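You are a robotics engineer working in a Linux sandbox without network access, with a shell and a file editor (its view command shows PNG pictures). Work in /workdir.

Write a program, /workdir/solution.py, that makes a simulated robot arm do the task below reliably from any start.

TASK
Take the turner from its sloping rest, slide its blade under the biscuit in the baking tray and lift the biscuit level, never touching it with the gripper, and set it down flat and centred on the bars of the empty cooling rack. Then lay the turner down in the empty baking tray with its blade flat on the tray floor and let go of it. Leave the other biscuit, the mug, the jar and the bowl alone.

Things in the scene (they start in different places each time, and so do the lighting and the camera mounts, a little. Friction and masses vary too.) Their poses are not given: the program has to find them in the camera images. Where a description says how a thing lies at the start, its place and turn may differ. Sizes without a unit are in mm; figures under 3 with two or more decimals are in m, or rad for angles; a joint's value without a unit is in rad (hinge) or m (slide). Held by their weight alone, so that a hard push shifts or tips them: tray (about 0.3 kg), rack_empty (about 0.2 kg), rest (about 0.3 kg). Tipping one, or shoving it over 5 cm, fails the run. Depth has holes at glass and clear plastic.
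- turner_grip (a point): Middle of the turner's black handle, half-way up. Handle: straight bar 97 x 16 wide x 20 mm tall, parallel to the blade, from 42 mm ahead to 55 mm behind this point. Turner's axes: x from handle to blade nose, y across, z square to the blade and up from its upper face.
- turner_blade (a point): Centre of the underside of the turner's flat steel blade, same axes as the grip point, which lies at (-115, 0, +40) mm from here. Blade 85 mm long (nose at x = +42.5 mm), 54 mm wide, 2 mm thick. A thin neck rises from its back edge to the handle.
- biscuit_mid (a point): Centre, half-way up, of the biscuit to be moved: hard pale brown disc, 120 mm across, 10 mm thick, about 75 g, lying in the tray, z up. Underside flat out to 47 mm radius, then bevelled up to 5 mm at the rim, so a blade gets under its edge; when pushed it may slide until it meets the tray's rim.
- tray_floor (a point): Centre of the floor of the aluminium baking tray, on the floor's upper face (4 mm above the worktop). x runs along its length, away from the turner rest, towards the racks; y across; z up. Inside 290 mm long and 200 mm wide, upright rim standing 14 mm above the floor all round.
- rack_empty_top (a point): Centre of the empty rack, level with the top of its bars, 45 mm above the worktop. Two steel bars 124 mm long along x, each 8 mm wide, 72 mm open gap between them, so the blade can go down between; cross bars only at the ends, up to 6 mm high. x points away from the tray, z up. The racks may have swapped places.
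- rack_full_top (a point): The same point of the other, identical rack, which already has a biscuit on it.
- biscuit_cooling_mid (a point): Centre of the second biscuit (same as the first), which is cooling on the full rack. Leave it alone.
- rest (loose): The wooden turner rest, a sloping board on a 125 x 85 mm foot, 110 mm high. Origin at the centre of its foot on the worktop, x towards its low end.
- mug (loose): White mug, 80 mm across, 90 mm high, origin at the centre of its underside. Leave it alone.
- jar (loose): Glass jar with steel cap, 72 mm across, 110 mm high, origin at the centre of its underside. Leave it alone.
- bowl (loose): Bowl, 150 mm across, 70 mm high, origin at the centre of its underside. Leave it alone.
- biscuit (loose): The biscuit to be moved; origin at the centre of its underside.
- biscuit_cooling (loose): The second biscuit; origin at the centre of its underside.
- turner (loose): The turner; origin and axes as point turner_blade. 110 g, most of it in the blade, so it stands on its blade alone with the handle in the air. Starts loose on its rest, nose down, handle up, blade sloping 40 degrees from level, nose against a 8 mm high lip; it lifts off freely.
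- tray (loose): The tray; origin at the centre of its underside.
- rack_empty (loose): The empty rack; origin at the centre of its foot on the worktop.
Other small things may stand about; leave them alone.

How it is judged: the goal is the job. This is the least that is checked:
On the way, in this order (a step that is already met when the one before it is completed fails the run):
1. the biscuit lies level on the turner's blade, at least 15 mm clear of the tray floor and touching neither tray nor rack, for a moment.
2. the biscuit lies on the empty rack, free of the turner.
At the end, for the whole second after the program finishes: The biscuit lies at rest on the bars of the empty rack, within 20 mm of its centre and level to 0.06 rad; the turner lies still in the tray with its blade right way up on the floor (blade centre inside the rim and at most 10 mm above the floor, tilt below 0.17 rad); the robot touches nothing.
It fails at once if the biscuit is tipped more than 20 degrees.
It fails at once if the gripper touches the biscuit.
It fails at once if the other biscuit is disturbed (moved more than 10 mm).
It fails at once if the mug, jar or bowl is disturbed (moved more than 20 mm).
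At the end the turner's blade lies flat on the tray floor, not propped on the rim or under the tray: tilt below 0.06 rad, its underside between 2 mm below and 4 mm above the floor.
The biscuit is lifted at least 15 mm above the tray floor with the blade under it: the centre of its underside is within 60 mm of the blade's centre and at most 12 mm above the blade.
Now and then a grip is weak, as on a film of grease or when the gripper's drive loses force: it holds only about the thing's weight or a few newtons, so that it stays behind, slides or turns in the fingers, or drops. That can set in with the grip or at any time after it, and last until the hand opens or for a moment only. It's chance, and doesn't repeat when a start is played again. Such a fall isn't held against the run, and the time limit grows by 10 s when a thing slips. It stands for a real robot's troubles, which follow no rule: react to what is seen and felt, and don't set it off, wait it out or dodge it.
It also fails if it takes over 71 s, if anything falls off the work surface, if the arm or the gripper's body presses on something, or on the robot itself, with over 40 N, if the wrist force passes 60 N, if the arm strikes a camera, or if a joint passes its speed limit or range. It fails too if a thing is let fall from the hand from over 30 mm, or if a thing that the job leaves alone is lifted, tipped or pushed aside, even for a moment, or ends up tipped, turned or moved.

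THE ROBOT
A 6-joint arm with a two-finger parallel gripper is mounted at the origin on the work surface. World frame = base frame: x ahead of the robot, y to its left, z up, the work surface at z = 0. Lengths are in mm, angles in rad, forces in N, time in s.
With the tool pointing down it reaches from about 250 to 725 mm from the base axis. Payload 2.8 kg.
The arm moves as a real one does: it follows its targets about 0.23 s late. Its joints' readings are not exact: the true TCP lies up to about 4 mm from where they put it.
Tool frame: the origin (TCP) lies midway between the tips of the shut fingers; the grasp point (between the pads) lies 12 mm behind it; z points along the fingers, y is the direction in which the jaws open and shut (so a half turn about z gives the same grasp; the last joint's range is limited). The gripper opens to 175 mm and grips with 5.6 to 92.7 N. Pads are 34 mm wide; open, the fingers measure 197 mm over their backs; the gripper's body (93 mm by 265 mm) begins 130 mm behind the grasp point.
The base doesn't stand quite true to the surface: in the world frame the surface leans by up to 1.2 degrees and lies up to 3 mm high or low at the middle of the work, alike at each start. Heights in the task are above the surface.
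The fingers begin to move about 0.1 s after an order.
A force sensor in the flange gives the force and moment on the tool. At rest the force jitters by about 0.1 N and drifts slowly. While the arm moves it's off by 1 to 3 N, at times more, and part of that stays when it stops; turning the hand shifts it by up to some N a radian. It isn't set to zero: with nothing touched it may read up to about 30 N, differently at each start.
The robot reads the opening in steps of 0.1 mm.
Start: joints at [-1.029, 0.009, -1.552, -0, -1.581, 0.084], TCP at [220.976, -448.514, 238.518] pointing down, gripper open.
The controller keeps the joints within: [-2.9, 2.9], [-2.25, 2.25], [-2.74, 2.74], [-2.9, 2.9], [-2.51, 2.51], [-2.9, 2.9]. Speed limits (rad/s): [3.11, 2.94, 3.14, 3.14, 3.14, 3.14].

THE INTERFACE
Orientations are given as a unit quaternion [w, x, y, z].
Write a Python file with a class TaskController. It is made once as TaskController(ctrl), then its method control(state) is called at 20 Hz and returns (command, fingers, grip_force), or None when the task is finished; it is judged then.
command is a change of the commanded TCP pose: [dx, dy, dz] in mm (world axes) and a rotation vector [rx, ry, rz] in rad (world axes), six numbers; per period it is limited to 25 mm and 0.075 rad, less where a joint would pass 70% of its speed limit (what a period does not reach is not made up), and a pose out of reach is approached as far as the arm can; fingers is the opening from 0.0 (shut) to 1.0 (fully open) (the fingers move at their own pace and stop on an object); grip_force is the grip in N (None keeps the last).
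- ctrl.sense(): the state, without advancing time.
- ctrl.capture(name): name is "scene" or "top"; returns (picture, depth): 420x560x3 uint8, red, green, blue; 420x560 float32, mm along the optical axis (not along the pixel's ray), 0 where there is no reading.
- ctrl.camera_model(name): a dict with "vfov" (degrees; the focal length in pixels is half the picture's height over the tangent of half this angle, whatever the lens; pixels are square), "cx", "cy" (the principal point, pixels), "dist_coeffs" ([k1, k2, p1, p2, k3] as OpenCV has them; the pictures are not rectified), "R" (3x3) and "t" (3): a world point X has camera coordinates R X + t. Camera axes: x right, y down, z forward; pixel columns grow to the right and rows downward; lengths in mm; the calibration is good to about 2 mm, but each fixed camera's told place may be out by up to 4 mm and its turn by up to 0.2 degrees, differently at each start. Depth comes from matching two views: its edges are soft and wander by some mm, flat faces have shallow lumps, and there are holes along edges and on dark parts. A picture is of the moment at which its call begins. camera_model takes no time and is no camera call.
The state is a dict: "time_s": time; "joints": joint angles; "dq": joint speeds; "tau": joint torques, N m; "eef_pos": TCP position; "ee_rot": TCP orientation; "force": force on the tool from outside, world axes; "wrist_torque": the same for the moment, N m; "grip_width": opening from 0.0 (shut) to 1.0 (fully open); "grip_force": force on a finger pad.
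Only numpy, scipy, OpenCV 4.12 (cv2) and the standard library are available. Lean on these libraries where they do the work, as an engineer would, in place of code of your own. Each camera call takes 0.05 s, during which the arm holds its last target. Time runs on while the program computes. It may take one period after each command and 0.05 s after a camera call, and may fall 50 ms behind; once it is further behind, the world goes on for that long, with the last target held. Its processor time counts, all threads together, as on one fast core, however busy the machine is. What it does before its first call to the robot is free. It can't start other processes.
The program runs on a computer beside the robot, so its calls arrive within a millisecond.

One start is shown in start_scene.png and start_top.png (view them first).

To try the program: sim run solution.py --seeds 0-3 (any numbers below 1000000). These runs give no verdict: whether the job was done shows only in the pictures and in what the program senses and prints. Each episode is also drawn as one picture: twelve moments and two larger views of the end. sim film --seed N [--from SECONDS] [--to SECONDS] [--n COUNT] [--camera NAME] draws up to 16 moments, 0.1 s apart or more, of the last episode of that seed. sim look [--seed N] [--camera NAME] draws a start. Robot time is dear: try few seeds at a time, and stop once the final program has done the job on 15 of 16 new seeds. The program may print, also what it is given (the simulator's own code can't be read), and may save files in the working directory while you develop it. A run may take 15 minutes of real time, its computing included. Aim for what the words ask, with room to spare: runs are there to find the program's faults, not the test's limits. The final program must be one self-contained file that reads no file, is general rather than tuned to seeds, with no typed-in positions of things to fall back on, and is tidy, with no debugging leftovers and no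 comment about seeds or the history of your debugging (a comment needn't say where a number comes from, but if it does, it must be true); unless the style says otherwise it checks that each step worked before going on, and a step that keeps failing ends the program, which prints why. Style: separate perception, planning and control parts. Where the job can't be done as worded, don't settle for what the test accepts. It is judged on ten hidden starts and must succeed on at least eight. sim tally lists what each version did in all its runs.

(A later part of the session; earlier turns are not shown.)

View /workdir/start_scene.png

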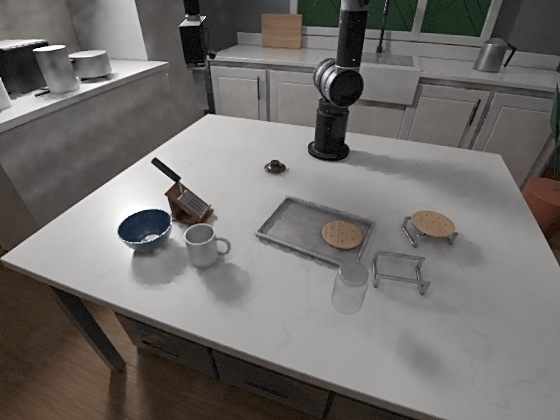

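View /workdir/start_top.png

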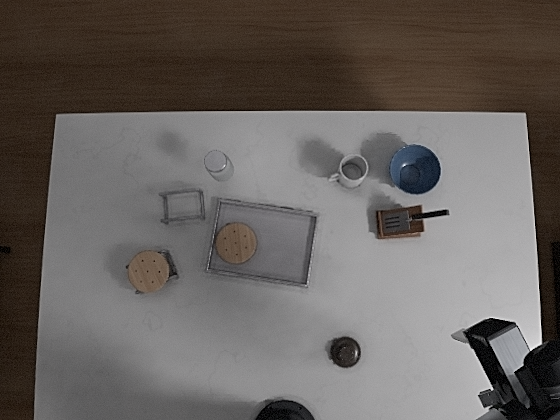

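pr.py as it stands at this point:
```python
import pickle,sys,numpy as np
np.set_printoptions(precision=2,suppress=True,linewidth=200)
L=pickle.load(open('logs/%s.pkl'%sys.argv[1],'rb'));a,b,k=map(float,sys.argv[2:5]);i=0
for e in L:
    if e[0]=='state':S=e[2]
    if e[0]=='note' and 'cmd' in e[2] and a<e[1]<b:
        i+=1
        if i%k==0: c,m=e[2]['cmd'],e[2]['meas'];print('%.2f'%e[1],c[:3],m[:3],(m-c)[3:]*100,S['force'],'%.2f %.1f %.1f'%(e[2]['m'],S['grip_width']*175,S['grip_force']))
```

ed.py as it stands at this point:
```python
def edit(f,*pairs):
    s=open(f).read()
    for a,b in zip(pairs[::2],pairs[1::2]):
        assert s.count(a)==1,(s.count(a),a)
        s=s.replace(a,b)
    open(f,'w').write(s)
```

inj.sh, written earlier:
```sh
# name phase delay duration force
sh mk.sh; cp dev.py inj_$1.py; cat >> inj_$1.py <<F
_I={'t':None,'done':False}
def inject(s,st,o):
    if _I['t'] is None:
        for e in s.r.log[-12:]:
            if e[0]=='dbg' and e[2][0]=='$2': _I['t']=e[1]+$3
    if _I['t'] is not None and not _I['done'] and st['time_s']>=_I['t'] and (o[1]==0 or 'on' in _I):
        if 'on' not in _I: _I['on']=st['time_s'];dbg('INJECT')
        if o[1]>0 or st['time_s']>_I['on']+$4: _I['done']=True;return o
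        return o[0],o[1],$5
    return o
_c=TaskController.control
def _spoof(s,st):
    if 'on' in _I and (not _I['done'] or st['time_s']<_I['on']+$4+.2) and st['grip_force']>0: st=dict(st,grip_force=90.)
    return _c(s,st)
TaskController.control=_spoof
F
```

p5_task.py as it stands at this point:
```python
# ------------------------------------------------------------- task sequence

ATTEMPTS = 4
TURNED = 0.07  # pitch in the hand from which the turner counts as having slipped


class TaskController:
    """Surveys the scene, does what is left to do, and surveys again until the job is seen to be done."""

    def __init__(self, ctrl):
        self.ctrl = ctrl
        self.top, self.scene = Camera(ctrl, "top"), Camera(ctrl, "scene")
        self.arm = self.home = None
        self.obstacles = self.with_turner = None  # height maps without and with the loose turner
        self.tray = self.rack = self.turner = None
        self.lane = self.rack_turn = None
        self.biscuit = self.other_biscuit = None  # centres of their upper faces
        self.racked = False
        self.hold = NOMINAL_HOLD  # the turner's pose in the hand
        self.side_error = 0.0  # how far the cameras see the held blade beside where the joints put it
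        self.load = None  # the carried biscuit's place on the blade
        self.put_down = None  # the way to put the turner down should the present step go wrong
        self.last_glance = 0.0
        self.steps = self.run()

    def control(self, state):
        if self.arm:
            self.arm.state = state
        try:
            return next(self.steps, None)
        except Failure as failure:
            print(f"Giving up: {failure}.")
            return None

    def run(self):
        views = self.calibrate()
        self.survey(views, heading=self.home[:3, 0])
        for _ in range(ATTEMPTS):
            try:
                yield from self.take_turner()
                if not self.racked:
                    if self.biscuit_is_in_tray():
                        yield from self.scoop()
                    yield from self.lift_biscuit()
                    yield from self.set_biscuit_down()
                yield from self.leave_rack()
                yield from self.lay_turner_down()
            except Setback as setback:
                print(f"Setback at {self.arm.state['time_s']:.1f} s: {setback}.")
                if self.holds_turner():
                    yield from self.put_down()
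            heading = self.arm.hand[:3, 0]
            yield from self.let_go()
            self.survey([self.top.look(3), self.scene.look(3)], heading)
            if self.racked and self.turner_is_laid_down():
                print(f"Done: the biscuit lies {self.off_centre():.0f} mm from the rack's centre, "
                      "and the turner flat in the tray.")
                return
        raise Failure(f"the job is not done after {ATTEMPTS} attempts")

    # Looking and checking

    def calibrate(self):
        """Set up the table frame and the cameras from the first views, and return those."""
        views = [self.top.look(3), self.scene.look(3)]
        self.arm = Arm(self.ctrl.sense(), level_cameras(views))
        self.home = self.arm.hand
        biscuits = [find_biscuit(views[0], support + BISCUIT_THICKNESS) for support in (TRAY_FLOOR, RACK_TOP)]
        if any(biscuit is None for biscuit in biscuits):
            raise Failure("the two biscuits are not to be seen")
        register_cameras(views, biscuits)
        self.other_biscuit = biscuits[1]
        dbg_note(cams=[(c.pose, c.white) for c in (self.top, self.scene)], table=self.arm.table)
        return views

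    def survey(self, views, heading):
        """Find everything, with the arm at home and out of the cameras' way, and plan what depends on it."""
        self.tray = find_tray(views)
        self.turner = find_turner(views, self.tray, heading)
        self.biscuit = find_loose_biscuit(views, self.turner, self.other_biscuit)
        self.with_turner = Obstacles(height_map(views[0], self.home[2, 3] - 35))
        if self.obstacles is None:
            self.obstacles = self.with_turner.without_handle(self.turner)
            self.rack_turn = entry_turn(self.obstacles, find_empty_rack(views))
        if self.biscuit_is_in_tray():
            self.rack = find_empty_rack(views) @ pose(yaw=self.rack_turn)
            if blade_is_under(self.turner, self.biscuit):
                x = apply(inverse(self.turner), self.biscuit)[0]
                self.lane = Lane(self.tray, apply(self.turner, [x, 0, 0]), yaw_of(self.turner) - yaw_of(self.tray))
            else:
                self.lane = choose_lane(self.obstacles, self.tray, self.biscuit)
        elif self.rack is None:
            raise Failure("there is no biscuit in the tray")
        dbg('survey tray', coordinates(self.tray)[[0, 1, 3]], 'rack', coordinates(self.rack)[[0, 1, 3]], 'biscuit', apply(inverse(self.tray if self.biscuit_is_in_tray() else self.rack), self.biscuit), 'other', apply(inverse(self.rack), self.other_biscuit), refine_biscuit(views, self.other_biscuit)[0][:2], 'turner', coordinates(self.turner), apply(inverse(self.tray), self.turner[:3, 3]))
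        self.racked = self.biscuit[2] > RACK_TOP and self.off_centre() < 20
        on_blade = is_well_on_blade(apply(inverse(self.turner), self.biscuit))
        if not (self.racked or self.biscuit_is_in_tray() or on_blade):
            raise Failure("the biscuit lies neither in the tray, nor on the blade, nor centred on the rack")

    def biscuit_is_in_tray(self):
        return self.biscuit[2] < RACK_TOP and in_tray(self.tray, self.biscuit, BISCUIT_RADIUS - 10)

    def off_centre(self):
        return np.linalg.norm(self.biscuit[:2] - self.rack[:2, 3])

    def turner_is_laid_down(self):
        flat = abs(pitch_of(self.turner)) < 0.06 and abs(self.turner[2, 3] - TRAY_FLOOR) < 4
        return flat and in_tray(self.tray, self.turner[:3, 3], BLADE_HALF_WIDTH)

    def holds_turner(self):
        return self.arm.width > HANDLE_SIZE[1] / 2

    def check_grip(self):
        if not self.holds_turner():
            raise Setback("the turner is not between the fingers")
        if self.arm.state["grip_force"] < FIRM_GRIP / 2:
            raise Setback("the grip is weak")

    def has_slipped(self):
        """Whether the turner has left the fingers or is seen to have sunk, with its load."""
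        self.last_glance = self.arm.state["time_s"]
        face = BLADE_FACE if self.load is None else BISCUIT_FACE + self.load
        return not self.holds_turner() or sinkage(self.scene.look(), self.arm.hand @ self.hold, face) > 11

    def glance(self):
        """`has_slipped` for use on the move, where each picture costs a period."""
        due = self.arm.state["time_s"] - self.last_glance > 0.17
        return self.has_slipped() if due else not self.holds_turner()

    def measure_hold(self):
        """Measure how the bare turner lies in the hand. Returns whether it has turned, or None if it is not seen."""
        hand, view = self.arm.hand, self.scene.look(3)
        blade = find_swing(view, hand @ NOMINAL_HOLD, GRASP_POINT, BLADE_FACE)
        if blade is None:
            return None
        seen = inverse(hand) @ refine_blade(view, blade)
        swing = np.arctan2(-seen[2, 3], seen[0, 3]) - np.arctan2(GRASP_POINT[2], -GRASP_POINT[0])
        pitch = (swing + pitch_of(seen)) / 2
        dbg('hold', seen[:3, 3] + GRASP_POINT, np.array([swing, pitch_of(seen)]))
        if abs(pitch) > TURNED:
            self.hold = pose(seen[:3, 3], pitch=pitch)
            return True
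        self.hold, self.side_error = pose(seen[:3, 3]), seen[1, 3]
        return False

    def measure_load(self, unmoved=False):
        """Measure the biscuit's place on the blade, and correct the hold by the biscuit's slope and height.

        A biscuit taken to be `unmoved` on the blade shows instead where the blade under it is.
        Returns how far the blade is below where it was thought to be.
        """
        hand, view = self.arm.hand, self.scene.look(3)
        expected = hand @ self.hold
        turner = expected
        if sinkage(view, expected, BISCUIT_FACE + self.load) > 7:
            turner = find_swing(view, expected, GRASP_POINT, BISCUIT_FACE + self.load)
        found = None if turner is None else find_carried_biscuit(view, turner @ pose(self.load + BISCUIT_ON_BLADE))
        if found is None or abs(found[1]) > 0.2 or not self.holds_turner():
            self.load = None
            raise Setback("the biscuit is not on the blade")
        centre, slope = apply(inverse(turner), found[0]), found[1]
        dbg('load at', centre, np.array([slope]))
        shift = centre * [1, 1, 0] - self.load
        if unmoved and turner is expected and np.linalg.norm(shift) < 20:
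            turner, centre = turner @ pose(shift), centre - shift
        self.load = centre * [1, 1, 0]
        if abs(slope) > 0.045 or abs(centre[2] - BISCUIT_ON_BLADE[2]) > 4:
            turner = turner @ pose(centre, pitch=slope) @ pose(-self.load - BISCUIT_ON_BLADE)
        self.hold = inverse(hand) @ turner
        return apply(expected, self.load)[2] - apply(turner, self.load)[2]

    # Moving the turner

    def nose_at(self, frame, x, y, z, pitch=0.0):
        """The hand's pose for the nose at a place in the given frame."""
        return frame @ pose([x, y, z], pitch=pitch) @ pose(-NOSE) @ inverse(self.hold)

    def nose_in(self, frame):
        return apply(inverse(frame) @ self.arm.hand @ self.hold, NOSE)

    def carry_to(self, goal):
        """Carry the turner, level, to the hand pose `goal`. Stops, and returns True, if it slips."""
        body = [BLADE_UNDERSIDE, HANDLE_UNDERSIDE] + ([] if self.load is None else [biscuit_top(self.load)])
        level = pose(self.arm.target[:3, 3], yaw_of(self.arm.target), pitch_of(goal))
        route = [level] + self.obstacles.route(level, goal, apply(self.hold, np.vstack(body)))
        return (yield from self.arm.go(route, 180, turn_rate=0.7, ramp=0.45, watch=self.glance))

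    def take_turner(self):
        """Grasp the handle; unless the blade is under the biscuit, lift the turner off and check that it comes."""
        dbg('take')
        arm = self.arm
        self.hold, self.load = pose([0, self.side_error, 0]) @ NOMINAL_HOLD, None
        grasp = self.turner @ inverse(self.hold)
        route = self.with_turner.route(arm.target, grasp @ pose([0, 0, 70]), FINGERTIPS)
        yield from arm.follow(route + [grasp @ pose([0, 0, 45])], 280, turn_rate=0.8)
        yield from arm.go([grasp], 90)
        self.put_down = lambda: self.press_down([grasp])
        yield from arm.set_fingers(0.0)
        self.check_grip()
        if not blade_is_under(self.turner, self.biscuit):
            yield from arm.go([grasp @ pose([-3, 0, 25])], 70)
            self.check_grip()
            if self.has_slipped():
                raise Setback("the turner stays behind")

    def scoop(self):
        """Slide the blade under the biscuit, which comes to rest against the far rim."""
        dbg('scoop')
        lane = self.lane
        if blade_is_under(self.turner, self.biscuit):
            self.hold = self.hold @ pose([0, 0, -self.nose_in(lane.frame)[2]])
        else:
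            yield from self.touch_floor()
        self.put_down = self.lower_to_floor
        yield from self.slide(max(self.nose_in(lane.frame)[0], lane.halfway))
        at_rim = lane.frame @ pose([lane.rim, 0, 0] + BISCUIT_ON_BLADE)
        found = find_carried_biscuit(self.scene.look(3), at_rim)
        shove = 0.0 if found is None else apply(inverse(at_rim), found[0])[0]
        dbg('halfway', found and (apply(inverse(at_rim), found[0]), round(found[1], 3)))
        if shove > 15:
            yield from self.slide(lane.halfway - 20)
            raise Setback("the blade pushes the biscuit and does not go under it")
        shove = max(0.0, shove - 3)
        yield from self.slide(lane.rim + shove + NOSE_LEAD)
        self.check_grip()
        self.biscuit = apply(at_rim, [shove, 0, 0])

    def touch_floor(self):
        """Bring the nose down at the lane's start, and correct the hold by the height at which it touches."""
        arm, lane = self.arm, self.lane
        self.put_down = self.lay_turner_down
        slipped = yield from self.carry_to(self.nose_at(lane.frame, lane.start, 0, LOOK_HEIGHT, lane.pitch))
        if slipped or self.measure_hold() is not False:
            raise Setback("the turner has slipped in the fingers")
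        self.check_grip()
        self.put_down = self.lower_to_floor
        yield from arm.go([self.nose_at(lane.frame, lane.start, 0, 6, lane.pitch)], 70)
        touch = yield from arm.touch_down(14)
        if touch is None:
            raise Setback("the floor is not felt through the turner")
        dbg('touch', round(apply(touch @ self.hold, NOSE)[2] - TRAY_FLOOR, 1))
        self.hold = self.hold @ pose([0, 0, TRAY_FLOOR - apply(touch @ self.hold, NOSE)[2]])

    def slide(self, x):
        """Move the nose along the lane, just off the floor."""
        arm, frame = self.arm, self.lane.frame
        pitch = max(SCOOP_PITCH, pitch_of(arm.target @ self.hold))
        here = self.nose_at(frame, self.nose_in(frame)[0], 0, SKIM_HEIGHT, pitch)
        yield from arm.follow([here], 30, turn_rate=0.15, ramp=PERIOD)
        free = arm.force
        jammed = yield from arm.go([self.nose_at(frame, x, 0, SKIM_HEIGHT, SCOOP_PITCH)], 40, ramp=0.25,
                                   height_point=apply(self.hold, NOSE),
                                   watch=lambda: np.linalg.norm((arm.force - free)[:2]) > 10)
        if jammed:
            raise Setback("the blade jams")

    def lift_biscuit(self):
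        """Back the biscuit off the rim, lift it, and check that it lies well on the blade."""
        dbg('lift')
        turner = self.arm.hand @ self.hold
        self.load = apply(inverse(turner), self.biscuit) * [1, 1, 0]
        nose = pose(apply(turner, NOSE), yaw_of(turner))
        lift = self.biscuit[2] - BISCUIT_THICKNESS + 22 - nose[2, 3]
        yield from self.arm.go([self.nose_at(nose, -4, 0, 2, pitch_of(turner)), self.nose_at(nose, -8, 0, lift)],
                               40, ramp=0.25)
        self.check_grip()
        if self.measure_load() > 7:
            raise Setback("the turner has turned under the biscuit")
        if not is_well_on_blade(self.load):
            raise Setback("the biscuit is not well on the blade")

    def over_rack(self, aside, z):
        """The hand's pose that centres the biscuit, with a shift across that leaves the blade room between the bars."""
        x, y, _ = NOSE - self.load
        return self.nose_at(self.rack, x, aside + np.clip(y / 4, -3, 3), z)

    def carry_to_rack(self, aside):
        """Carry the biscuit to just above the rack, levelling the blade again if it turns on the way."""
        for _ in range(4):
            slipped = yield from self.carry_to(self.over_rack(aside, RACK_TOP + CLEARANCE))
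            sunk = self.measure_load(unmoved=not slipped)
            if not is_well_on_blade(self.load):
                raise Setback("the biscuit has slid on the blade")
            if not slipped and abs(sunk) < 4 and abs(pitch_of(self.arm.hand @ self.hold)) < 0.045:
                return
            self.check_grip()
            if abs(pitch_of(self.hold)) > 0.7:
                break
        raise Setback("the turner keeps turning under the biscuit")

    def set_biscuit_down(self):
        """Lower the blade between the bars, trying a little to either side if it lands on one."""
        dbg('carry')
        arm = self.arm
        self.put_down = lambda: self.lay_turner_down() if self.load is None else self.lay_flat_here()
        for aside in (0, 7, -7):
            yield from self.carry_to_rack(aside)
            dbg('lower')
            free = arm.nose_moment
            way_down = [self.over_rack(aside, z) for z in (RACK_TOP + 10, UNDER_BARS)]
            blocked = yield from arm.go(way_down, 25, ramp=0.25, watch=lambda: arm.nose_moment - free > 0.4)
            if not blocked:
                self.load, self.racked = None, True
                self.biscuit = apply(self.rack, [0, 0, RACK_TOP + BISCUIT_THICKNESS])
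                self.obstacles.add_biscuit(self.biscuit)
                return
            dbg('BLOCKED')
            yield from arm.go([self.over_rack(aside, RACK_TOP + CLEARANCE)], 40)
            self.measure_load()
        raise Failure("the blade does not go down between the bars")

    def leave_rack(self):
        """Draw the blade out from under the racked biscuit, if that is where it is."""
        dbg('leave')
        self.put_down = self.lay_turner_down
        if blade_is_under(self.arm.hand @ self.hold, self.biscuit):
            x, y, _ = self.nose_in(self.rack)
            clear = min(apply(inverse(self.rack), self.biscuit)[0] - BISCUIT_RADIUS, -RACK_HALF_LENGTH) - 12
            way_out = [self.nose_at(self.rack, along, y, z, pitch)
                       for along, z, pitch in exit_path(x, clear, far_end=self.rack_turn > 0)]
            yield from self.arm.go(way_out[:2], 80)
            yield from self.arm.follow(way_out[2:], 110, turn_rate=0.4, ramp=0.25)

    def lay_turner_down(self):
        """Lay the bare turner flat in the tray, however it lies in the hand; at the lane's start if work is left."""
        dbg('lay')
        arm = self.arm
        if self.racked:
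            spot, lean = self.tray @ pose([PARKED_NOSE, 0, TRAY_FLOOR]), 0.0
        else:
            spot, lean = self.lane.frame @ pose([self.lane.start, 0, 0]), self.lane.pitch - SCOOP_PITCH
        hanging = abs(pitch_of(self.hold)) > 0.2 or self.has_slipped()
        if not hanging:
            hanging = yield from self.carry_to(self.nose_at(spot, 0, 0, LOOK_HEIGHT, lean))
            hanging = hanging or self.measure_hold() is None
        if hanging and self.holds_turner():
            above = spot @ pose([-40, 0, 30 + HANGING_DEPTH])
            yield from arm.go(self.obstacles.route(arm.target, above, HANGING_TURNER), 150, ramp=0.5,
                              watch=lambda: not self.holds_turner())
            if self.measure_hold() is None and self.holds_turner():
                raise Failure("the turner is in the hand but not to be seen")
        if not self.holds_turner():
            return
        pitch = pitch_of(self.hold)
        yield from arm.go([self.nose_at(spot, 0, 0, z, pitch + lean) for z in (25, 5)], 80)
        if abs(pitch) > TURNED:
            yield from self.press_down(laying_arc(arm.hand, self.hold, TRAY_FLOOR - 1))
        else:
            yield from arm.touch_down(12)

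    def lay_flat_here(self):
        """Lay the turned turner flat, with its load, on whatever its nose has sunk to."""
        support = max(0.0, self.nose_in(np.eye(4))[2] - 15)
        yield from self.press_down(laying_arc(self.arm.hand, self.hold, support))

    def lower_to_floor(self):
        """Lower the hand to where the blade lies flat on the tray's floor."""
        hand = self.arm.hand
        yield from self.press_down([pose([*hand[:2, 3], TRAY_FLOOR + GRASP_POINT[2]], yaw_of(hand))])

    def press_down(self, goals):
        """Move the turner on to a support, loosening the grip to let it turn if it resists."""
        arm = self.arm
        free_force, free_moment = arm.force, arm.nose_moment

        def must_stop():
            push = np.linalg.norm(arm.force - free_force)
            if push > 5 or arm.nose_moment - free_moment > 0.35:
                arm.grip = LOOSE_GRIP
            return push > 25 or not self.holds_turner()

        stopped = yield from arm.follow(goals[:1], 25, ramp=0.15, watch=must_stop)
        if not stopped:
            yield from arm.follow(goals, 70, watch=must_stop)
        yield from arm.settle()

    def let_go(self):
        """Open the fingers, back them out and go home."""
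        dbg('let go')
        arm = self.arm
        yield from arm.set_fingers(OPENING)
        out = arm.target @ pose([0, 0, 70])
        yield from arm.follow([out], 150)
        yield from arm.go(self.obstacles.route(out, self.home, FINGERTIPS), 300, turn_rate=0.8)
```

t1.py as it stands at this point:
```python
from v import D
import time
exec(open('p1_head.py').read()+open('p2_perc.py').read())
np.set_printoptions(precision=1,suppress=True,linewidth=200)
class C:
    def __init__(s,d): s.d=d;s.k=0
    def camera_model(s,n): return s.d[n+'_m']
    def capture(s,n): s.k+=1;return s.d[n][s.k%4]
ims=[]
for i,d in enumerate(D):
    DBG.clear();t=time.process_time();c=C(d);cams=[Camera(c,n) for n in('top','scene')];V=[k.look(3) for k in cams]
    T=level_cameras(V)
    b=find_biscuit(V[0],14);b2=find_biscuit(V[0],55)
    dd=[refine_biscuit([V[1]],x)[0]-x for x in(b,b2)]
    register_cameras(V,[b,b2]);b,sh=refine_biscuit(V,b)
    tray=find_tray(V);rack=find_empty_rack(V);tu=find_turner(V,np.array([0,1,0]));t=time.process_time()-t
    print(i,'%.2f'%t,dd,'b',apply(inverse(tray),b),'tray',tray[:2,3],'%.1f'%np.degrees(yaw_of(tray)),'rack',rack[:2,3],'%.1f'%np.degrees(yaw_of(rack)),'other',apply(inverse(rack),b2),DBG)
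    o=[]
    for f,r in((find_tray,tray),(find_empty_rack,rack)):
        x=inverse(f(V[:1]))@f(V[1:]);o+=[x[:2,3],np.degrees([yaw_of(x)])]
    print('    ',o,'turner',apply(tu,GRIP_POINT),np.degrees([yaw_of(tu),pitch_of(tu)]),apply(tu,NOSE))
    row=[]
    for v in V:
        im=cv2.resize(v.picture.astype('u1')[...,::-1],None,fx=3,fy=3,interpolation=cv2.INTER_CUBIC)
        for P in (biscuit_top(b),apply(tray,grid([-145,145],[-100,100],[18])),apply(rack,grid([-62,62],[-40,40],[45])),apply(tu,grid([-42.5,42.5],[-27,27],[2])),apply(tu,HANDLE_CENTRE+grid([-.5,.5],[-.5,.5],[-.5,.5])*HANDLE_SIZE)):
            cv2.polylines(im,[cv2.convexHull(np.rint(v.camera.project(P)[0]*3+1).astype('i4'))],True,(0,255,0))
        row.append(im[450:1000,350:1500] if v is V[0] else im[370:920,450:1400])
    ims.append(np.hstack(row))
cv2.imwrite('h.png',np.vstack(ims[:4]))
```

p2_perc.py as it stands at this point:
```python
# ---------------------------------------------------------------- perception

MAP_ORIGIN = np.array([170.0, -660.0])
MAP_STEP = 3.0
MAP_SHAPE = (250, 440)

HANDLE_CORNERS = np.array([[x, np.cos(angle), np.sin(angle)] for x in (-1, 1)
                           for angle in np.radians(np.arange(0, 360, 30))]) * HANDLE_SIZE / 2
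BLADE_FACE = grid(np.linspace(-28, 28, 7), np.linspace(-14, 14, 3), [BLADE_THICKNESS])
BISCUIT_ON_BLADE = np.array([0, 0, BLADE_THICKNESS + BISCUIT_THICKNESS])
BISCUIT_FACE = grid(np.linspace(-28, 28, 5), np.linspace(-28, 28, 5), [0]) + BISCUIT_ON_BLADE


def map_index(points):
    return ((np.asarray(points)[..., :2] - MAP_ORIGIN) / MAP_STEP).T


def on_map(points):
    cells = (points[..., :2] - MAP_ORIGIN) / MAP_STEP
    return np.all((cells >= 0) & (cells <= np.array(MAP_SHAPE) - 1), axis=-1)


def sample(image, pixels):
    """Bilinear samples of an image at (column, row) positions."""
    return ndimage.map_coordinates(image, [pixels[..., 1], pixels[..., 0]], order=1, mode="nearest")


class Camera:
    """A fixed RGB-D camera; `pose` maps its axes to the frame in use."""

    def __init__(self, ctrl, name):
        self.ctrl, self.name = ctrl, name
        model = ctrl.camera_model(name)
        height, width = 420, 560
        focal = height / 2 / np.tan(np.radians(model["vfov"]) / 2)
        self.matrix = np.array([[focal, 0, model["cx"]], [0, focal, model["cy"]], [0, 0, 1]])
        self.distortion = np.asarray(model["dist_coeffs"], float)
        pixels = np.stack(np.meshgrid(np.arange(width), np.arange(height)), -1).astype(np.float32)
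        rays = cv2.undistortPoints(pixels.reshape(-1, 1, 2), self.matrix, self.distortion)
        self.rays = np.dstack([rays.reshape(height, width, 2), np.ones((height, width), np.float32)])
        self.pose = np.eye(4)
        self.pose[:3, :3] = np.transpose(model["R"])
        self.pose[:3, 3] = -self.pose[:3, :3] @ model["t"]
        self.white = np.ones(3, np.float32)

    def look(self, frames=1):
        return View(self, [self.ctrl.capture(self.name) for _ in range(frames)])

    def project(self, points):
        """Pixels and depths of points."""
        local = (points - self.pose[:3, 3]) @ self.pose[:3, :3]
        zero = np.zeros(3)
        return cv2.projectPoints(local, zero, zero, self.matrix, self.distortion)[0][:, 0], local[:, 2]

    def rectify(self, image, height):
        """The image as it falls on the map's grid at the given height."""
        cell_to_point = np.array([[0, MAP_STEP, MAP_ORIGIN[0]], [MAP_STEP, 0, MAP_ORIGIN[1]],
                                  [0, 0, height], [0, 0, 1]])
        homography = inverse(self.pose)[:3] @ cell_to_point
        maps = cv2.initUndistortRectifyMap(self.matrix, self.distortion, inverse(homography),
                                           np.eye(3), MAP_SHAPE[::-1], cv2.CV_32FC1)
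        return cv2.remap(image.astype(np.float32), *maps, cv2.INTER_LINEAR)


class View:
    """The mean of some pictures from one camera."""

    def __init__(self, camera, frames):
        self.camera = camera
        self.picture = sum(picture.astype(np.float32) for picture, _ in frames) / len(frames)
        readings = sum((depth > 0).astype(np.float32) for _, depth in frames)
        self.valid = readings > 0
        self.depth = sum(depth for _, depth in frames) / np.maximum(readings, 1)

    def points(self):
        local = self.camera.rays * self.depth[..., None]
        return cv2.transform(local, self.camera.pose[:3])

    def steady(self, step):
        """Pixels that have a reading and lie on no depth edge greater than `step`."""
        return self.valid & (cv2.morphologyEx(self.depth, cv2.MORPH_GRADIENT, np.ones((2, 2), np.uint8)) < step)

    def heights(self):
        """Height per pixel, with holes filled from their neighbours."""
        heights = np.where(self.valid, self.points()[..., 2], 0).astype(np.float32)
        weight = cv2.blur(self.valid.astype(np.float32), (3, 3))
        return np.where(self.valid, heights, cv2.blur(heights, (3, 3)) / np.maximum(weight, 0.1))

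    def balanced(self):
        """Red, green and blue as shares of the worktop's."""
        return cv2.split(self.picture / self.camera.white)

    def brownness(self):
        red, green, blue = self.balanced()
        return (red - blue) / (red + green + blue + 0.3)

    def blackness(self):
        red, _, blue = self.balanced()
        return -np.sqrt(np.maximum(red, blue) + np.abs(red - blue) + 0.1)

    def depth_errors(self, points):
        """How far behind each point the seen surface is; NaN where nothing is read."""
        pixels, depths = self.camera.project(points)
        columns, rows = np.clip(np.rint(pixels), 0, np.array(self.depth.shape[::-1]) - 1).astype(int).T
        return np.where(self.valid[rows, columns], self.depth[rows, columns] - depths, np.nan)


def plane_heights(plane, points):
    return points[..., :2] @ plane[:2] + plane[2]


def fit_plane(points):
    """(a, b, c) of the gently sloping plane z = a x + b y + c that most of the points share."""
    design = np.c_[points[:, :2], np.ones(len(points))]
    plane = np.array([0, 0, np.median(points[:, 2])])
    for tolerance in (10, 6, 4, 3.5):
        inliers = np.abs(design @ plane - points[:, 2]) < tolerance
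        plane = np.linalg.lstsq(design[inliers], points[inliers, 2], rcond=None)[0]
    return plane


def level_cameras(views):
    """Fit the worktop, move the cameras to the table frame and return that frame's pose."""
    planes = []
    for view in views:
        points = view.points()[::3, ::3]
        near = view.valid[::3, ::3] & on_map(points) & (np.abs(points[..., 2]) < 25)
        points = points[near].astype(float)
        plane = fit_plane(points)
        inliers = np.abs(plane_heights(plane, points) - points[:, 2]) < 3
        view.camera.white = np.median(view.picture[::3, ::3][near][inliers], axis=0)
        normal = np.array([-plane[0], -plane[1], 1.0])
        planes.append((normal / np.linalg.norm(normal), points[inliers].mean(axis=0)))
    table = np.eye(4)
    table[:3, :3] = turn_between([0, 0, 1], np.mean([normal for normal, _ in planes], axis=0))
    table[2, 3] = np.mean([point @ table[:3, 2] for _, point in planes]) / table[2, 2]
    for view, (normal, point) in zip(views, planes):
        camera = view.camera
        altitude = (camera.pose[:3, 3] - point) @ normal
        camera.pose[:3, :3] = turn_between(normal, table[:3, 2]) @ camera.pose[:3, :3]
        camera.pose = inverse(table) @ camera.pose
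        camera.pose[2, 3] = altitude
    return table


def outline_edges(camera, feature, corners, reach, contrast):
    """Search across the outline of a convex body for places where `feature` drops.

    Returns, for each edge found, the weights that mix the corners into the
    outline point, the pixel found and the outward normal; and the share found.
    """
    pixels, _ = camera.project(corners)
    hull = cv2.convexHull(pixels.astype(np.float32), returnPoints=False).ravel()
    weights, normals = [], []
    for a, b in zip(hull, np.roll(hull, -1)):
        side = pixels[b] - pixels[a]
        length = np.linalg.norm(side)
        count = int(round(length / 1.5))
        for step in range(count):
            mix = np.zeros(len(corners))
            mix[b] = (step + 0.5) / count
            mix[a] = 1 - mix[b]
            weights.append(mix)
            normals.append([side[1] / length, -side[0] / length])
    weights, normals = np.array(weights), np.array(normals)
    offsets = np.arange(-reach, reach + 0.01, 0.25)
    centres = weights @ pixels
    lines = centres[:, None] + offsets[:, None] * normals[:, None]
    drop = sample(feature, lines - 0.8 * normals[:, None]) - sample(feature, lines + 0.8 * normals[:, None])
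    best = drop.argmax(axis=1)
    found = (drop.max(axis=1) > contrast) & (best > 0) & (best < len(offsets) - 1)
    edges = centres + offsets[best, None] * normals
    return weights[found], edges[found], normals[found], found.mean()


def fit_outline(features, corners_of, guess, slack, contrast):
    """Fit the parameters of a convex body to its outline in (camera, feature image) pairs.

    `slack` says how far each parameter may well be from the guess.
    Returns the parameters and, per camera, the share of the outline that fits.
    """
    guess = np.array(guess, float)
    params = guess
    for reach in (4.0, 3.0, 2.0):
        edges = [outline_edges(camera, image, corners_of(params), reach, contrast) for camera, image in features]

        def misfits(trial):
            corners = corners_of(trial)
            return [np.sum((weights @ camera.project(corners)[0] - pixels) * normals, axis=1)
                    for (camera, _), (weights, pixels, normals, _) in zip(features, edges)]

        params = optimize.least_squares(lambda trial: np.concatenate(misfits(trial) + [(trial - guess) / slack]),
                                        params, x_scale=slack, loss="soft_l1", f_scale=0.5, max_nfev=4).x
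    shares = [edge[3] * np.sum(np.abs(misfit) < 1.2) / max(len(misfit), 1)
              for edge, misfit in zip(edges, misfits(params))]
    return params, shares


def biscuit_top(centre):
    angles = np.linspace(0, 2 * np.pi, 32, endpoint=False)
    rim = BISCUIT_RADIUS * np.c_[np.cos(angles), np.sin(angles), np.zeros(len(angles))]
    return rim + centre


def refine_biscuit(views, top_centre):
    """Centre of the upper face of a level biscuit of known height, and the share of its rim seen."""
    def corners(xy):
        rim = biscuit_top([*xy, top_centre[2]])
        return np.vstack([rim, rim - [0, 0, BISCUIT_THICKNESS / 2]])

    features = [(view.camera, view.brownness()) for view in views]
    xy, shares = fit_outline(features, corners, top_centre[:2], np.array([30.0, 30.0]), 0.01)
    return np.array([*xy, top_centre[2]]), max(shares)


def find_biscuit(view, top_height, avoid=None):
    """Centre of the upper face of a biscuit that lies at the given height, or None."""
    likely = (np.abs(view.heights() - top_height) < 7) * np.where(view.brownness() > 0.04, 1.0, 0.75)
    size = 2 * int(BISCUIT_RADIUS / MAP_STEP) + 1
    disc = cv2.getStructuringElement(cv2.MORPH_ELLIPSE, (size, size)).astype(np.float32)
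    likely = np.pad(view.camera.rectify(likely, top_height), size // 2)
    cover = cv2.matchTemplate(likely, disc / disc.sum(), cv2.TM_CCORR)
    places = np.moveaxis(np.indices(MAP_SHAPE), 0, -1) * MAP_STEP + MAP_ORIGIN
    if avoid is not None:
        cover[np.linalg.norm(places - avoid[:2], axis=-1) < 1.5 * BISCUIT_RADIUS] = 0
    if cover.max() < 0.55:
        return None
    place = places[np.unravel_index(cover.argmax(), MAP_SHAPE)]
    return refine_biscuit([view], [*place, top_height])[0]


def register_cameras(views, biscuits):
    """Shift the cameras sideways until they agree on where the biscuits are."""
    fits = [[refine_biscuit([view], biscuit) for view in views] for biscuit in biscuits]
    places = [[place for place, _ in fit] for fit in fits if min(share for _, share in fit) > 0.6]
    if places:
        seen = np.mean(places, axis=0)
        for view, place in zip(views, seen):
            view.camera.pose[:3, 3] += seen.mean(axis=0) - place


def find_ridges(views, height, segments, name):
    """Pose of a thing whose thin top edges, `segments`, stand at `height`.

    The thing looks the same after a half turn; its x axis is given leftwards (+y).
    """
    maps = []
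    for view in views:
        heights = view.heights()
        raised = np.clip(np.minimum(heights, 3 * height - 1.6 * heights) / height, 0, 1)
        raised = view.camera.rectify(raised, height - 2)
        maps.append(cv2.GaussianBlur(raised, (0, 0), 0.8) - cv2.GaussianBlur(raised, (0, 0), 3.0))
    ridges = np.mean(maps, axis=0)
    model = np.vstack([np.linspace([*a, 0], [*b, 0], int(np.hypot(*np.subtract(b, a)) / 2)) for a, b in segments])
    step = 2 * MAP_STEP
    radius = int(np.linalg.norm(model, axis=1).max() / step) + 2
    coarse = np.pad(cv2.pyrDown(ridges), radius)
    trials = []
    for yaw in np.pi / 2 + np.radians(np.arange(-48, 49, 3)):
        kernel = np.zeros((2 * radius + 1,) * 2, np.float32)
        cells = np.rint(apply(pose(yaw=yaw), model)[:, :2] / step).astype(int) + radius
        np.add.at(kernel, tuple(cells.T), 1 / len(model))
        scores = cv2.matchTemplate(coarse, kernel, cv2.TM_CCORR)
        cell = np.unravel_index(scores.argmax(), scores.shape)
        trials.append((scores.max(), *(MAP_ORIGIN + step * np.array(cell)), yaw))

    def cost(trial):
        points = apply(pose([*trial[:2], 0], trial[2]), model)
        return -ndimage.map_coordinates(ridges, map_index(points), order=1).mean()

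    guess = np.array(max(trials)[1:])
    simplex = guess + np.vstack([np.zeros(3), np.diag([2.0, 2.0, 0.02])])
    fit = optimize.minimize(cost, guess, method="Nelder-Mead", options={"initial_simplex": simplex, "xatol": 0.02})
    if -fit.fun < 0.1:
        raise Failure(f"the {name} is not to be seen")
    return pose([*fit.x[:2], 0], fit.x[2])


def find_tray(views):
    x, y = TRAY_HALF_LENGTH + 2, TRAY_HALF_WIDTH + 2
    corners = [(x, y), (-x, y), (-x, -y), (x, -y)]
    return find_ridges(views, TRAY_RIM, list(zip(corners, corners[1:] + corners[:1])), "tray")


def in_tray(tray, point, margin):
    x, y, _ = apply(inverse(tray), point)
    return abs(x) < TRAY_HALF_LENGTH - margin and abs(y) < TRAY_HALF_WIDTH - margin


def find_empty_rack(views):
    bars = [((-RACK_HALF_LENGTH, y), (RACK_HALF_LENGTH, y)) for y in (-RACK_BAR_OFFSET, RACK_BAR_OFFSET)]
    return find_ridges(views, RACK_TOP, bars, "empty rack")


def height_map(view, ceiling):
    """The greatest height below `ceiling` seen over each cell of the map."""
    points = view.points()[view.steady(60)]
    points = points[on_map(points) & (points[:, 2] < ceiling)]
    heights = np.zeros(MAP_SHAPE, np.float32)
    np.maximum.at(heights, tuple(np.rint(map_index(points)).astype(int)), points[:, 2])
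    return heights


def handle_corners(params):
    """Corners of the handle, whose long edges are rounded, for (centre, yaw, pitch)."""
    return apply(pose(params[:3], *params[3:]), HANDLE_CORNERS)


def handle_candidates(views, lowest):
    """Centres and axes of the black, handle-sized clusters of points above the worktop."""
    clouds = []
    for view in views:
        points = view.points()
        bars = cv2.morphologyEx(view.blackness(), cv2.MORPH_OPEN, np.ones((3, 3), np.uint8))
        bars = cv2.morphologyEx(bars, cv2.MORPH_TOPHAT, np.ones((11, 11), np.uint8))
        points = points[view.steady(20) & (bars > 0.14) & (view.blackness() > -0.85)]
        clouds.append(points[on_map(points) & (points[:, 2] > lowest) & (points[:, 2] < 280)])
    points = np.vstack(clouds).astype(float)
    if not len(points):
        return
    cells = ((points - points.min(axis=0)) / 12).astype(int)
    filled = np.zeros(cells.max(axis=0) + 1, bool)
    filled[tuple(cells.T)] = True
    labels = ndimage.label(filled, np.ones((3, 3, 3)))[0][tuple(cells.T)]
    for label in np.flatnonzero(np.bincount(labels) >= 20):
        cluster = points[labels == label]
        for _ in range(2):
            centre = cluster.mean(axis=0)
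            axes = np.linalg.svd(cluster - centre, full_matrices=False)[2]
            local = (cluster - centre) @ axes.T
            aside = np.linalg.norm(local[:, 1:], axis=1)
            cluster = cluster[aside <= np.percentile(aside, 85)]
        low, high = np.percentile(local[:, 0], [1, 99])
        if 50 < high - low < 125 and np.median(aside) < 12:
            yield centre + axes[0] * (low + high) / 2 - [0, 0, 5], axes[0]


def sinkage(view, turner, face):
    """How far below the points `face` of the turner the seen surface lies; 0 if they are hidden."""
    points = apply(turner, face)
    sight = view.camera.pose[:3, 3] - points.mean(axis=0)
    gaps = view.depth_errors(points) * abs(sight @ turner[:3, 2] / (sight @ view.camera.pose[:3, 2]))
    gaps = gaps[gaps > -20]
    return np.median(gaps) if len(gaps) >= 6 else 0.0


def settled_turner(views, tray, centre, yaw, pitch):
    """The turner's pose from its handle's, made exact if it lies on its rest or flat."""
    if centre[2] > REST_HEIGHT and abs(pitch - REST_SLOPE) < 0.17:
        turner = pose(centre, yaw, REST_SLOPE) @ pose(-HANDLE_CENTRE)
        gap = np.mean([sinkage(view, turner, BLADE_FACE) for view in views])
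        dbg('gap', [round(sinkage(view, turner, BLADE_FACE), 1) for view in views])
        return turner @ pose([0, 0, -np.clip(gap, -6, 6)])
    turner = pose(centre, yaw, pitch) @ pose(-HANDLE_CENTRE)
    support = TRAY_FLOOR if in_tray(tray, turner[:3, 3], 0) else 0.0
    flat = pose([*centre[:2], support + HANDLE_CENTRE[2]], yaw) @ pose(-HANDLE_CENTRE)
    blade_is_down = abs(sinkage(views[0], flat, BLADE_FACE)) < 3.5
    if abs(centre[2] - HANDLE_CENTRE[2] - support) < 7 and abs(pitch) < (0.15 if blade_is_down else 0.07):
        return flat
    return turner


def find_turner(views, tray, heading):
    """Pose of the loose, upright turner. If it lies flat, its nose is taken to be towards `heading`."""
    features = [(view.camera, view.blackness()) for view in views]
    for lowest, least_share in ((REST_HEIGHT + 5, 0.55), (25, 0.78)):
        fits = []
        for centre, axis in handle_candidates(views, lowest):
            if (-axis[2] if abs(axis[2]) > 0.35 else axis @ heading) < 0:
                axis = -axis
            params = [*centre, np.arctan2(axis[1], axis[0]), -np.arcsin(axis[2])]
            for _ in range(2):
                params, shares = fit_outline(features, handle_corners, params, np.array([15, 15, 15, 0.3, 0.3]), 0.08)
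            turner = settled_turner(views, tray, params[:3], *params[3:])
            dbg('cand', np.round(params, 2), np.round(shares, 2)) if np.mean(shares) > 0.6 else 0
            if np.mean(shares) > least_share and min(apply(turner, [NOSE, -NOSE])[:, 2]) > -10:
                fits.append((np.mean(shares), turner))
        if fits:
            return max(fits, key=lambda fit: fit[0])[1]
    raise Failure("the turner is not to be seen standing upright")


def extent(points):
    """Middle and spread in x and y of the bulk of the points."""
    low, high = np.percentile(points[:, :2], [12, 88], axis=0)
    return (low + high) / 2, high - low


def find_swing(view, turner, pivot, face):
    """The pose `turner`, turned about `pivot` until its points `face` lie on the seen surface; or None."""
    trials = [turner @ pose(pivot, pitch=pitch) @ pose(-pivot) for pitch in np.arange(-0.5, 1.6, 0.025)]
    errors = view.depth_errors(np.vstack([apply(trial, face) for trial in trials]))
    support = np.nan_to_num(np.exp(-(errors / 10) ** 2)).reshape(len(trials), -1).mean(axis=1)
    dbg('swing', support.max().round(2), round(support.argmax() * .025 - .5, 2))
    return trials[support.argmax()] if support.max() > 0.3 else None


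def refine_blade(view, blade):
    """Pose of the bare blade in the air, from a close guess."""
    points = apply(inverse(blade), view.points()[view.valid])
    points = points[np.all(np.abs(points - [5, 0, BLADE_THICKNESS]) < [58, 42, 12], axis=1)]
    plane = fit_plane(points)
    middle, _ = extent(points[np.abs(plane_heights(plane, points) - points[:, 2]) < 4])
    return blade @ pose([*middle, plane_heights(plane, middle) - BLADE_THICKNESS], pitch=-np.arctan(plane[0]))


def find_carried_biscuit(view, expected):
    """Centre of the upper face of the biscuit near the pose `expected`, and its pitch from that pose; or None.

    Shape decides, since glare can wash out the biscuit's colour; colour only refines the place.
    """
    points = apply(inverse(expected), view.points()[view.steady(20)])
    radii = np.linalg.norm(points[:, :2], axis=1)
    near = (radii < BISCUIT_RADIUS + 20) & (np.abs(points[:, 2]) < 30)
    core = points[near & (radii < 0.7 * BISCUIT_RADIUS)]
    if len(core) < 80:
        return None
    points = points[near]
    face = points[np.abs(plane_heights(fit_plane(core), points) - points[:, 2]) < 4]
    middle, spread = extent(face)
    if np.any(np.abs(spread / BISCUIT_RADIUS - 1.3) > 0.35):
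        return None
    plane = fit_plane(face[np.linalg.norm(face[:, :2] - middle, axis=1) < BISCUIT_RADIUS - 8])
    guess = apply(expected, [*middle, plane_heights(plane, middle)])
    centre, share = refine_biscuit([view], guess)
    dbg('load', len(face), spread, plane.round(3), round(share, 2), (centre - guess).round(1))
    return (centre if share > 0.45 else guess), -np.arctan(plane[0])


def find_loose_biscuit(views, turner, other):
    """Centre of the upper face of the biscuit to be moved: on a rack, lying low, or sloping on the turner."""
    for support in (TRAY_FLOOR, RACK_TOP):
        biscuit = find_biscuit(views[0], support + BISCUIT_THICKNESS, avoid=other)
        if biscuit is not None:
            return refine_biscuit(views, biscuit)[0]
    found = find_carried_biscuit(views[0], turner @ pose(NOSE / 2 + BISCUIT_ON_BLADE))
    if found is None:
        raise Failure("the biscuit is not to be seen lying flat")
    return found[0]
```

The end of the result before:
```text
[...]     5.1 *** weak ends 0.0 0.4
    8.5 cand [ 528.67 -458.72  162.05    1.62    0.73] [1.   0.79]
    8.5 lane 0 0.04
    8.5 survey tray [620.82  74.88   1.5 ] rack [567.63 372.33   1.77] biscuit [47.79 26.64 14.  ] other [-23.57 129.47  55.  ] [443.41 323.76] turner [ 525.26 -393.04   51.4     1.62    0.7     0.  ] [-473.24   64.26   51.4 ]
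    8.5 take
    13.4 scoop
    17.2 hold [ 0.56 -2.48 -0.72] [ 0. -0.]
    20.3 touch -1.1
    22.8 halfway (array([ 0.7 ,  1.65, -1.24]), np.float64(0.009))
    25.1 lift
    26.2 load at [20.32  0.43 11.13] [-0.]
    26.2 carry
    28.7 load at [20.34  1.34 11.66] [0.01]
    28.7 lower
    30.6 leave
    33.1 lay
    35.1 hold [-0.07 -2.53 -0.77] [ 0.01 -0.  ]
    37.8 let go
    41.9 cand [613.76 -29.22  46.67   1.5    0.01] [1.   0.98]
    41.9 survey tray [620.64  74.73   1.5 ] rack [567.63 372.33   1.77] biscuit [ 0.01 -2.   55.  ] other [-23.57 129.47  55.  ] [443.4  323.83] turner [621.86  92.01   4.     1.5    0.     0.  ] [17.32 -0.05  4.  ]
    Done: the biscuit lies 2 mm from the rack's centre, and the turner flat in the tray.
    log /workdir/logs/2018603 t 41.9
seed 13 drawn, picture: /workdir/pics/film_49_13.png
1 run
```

```bash
cd /workdir; python3 pr.py 2021999 30.2 32.6 3; python3 - <<'E'
from ed import edit
edit('p5_task.py','''        try:
            return next(self.steps, None)
''','''        try:
            if self.gripping and not self.holds_turner():
                return self.steps.throw(Setback("the turner is not between the fingers"))
            return next(self.steps, None)
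''',
'''        self.racked = False
''','''        self.racked = False
        self.gripping = False  # whether losing the turner interrupts the present step
''',
'''                if self.holds_turner():
                    yield from self.put_down()
''','''                self.gripping = False
                yield from self.arm.settle()
                if self.holds_turner():
                    yield from self.put_down()
''',
'''        arm = self.arm
        yield from arm.set_fingers(OPENING)''','''        arm, self.gripping = self.arm, False
        yield from arm.set_fingers(OPENING)''',
'''        yield from arm.set_fingers(0.0)
''','''        yield from arm.set_fingers(0.0)
        self.gripping = True
''',
'self.arm.width > HANDLE_SIZE[1] / 2','self.arm.width > HANDLE_SIZE[1] - 2',
'''    def check_grip(self):
        if not self.holds_turner():
            raise Setback("the turner is not between the fingers")
        if self.arm.state["grip_force"] < FIRM_GRIP / 2:
            raise Setback("the grip is weak")
''','''    def check_grip(self):
        if self.arm.state["grip_force"] < FIRM_GRIP / 2:
            raise Setback("the grip is weak")
''',
'''        jammed = yield from arm.go([self.nose_at(frame, x, 0, SKIM_HEIGHT, SCOOP_PITCH)], 40, ramp=0.25,
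                                   height_point=apply(self.hold, NOSE),
                                   watch=lambda: np.linalg.norm((arm.force - free)[:2]) > 10)
        if jammed:
            raise Setback("the blade jams")
''','''
        def check():
            self.check_grip()
            if np.linalg.norm((arm.force - free)[:2]) > 10:
                raise Setback("the blade jams")

        yield from arm.go([self.nose_at(frame, x, 0, SKIM_HEIGHT, SCOOP_PITCH)], 40, ramp=0.25,
                          height_point=apply(self.hold, NOSE), watch=check)
''',
' or abs(found[1]) > 0.2 or not self.holds_turner():',' or abs(found[1]) > 0.2:',
'self.measure_load() > 7','self.measure_load() > 11')
edit('p2_perc.py','(25, 0.78)','(25, 0.72)')
E
sh inj.sh H scoop 3.6 0.25 90; sed -i 's/return o\[0\],o\[1\],90/return o[0],19\/175,90/' inj_H.py
sh inj.sh J scoop 2.2 0.3 90; sed -i 's/return o\[0\],o\[1\],90/return o[0],19\/175,90/' inj_J.py
sh inj.sh K leave 0.4 0.3 90; sed -i 's/return o\[0\],o\[1\],90/return o[0],19\/175,90/' inj_K.py
rm logs/*.cap; (sim run inj_H.py --seeds 12-12 >a1 & sim run inj_J.py --seeds 14-14 >a2 & sim run inj_K.py --seeds 15-15 >a3 & wait); cat a1 a2 a3 | grep -v -E " load [0-9]|gap|swing|printed|entry"
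```

```text
30.34 [526.19  71.93  51.28] [525.87  71.69  50.4 ] [-0.02  0.02  0.1 ] [11.95 -8.6  -3.18] 0.11 15.9 90.0
30.64 [526.24  72.86  50.25] [525.89  71.73  50.53] [-0.    0.02  0.1 ] [12.07 -8.77 -3.  ] 0.05 15.9 90.0
30.79 [526.49  77.08  50.16] [525.89  72.    50.56] [-0.01  0.06  0.08] [12.35 -9.1  -2.56] 0.01 15.9 90.0
30.94 [526.61  79.2   49.95] [526.39  74.41  51.19] [-0.01  0.02 -0.07] [11.71 -9.4  -2.  ] -0.02 15.9 90.0
31.09 [526.61  79.2   49.95] [526.75  77.62  51.15] [ 0.06  0.01 -0.11] [12.19 -8.87 -2.35] 0.01 15.9 90.0
31.24 [526.61  79.2   49.95] [526.56  78.85  50.6 ] [ 0.07  0.04 -0.03] [12.09 -9.27 -2.14] 0.00 15.9 90.0
31.39 [526.53  78.67  50.65] [526.55  79.03  50.47] [-0. -0. -0.] [12.16 -9.77 -2.39] -0.02 15.9 90.0
31.54 [526.38  76.01  52.75] [526.53  79.05  50.41] [-0.01  0.24  0.  ] [12.09 -9.8  -2.07] -0.02 15.9 90.0
31.69 [526.21  73.13  57.66] [526.56  78.98  50.43] [0.24 1.34 0.  ] [12.07 -8.81 -2.29] 0.20 15.9 90.0
31.84 [526.09  71.07  63.29] [526.24  76.51  52.56] [0.37 2.31 0.11] [12.04 -8.03 -2.84] 0.13 15.9 90.0
31.99 [526.01  69.6   67.31] [526.03  73.32  58.23] [0.14 2.13 0.07] [11.81 -8.44 -3.79] -0.10 15.7 90.0
32.14 [525.99  69.3   68.12] [526.42  70.9   63.93] [-0.03  1.05 -0.07] [12.59 -8.97 -3.69] -0.14 15.7 90.0
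32.29 [525.99  69.3   68.12] [526.46  69.73  66.94] [-0.08  0.3  -0.1 ] [11.72 -8.83 -3.45] -0.15 15.7 90.0
32.44 [525.99  69.3   68.12] [526.19  69.67  67.6 ] [-0.02  0.05 -0.04] [11.84 -8.37 -3.98] -0.14 15.7 90.0
seed 12: ran (39.27 s, 1.17 s of it while the program computed)
  peaks (forces smoothed over 0.04 s; joint_speed as a share of its limit): {'wrist_N': 4.74, 'joint_speed': 0.45}
    0.0 cand [ 570.74 -308.55  161.58    1.66    0.71] [0.95 1.  ]
    0.0 lane 0 0.04
    0.0 survey tray [544.98  69.51   1.48] rack [439.06 352.52   1.7 ] biscuit [ 56.11 -17.46  14.  ] other [  45.14 -149.61   55.  ] [582.35 417.48] turner [ 564.74 -242.51   51.59    1.66    0.7     0.  ] [-308.86  -48.55   51.59]
    0.0 take
    5.1 scoop
    5.7 *** WEAK 21.5 15.9
    5.8 *** weak ends 90.0 15.7
    Setback at 6.4 s: the turner has slipped in the fingers.
    6.8 lay
    8.7 INJECT
    9.2 *** WEAK 0.0 13.4
    9.8 let go
    9.8 *** weak ends 0.0 0.4
    14.0 cand [540.36 -90.7   46.05   1.28  -0.02] [1.   0.91]
    14.0 survey tray [544.8   68.91   1.48] rack [438.8  352.73   1.69] biscuit [ 56.53 -17.61  14.  ] other [  46.03 -149.5    55.  ] [582.34 417.48] turner [574.96  25.77   4.     1.28   0.     0.  ] [-40.11 -34.09   4.  ]
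    14.0 take
    18.3 scoop
    20.5 halfway (array([-7.11, 36.34, -0.65]), np.float64(-0.024))
    22.9 lift
    24.0 load at [ 7.62  9.37 12.8 ] [-0.12]
    24.0 carry
    Setback at 26.9 s: the biscuit is not on the blade.
    27.5 lay
    30.4 hold [-0.81 -4.3  -0.9 ] [ 0.01 -0.01]
    33.4 let go
    37.5 cand [ 533.6  -111.56   45.75    1.27   -0.01] [1.   0.93]
    Giving up: the biscuit is not to be seen lying flat.
    log /workdir/logs/2032388 t 37.5
seed 12 drawn, picture: /workdir/pics/film_54_12.png
1 run
seed 14: ran (43.81 s, 0.96 s of it while the program computed)
  peaks (forces smoothed over 0.04 s; joint_speed as a share of its limit): {'wrist_N': 7.22, 'joint_speed': 0.48}
    0.0 cand [ 433.18 -514.94  162.94    1.25    0.72] [1. 1.]
    0.0 lane 0 0.04
    0.0 survey tray [601.98  52.45   1.69] rack [630.72 326.86   1.72] biscuit [66.6   1.55 14.  ] other [ -8.81 194.28  55.  ] [439.71 287.31] turner [ 454.11 -452.62   52.27    1.25    0.7     0.  ] [-484.82  204.72   52.27]
    0.0 take
    5.0 scoop
    5.1 *** WEAK 38.0 15.9
    5.2 *** weak ends 90.0 15.7
    7.2 INJECT
    Setback at 7.4 s: the turner has slipped in the fingers.
    7.7 *** WEAK 0.0 13.4
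    7.8 let go
    7.8 *** weak ends 0.0 5.1
    11.0 cand [ 494.6  -381.83   42.3     1.37   -0.02] [0.91 0.78]
    11.0 lane 0 0.04
    11.0 survey tray [601.54  52.47   1.69] rack [630.93 326.79   1.72] biscuit [66.38  1.15 14.  ] other [ -7.82 194.52  55.  ] [439.54 286.91] turner [ 518.3  -262.66   -0.      1.37    0.      0.  ] [-303.54  118.76   -0.  ]
    11.0 take
    14.8 *** WEAK 50.6 15.7
    15.2 *** weak ends 90.0 15.7
    15.8 scoop
    18.6 hold [-0.87 -1.28 -7.15] [0.06 0.06]
    21.1 touch 1.6
    23.1 halfway (array([ 0.59,  0.6 , -1.33]), np.float64(0.02))
    25.4 lift
    26.6 load at [23.97 -1.23 12.16] [0.06]
    26.6 carry
    28.9 load at [23.09 -0.34 12.31] [0.01]
    28.9 lower
    30.9 leave
    33.3 lay
    35.2 hold [-1.47 -1.36 -7.18] [0.07 0.08]
    37.8 let go
    42.0 cand [613.57 -49.64  46.16   1.69   0.03] [1.   0.96]
    42.0 survey tray [601.97  52.62   1.68] rack [630.93 326.79   1.72] biscuit [ 0.02 -2.43 55.  ] other [ -7.82 194.52  55.  ] [439.82 287.21] turner [599.41  71.03   4.     1.69   0.     0.  ] [18.58  0.46  4.  ]
    Done: the biscuit lies 2 mm from the rack's centre, and the turner flat in the tray.
    log /workdir/logs/2032956 t 42.0
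seed 14 drawn, picture: /workdir/pics/film_52_14.png
1 run
seed 15: ran (58.23 s, 1.27 s of it while the program computed)
  peaks (forces smoothed over 0.04 s; joint_speed as a share of its limit): {'wrist_N': 9.35, 'joint_speed': 0.55}
    0.0 cand [ 492.43 -457.21  164.76    1.56    0.72] [0.98 1.  ]
    0.0 lane 0 0.04
    0.0 survey tray [434.95  82.26   1.44] rack [595.14 348.5    5.03] biscuit [ 64.48 -22.93  14.  ] other [167.13  45.31  55.  ] [690.15 203.44] turner [ 493.08 -393.21   52.02    1.56    0.7     0.  ] [-463.3  -121.66   52.02]
    0.0 take
    4.8 scoop
    8.8 hold [-2.49 -0.34 -1.58] [ 0.02 -0.01]
    12.0 touch -1.4
    14.1 halfway (array([-0.56,  0.92, -1.21]), np.float64(0.044))
    16.4 lift
    17.6 load at [19.95 -0.4  11.75] [0.01]
    17.6 carry
    23.9 load at [18.89  5.18 11.47] [0.01]
    23.9 lower
    26.0 leave
    26.4 INJECT
    Setback at 26.9 s: the turner is not between the fingers.
    26.9 *** WEAK 0.0 13.4
    27.4 let go
    27.4 *** weak ends 0.0 0.4
    33.6 cand [538.83 513.24  24.89  -1.25  -0.23] [0.96 0.91]
    33.6 survey tray [435.    82.21   1.44] rack [595.14 348.5    5.03] biscuit [ 0.63  1.58 55.  ] other [167.13  45.31  55.  ] [690.25 203.61] turner [578.65 392.23  13.34   5.03  -0.23   0.  ] [ 326.58 -100.46   13.34]
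    33.6 take
    39.9 leave
    43.3 lay
    49.3 hold [ 0.69 -0.27 -4.12] [0.03 0.01]
    52.2 let go
    56.3 cand [423.23 -19.96  47.17   1.42   0.01] [0.96 0.98]
    56.3 survey tray [434.77  81.99   1.44] rack [595.14 348.5    5.03] biscuit [ 1.65  1.31 55.  ] other [167.13  45.31  55.  ] [690.28 203.48] turner [440.92 100.25   4.     1.42   0.     0.  ] [18.92 -3.64  4.  ]
    Done: the biscuit lies 2 mm from the rack's centre, and the turner flat in the tray.
    log /workdir/logs/2037483 t 56.3
seed 15 drawn, picture: /workdir/pics/film_53_15.png
1 run
```

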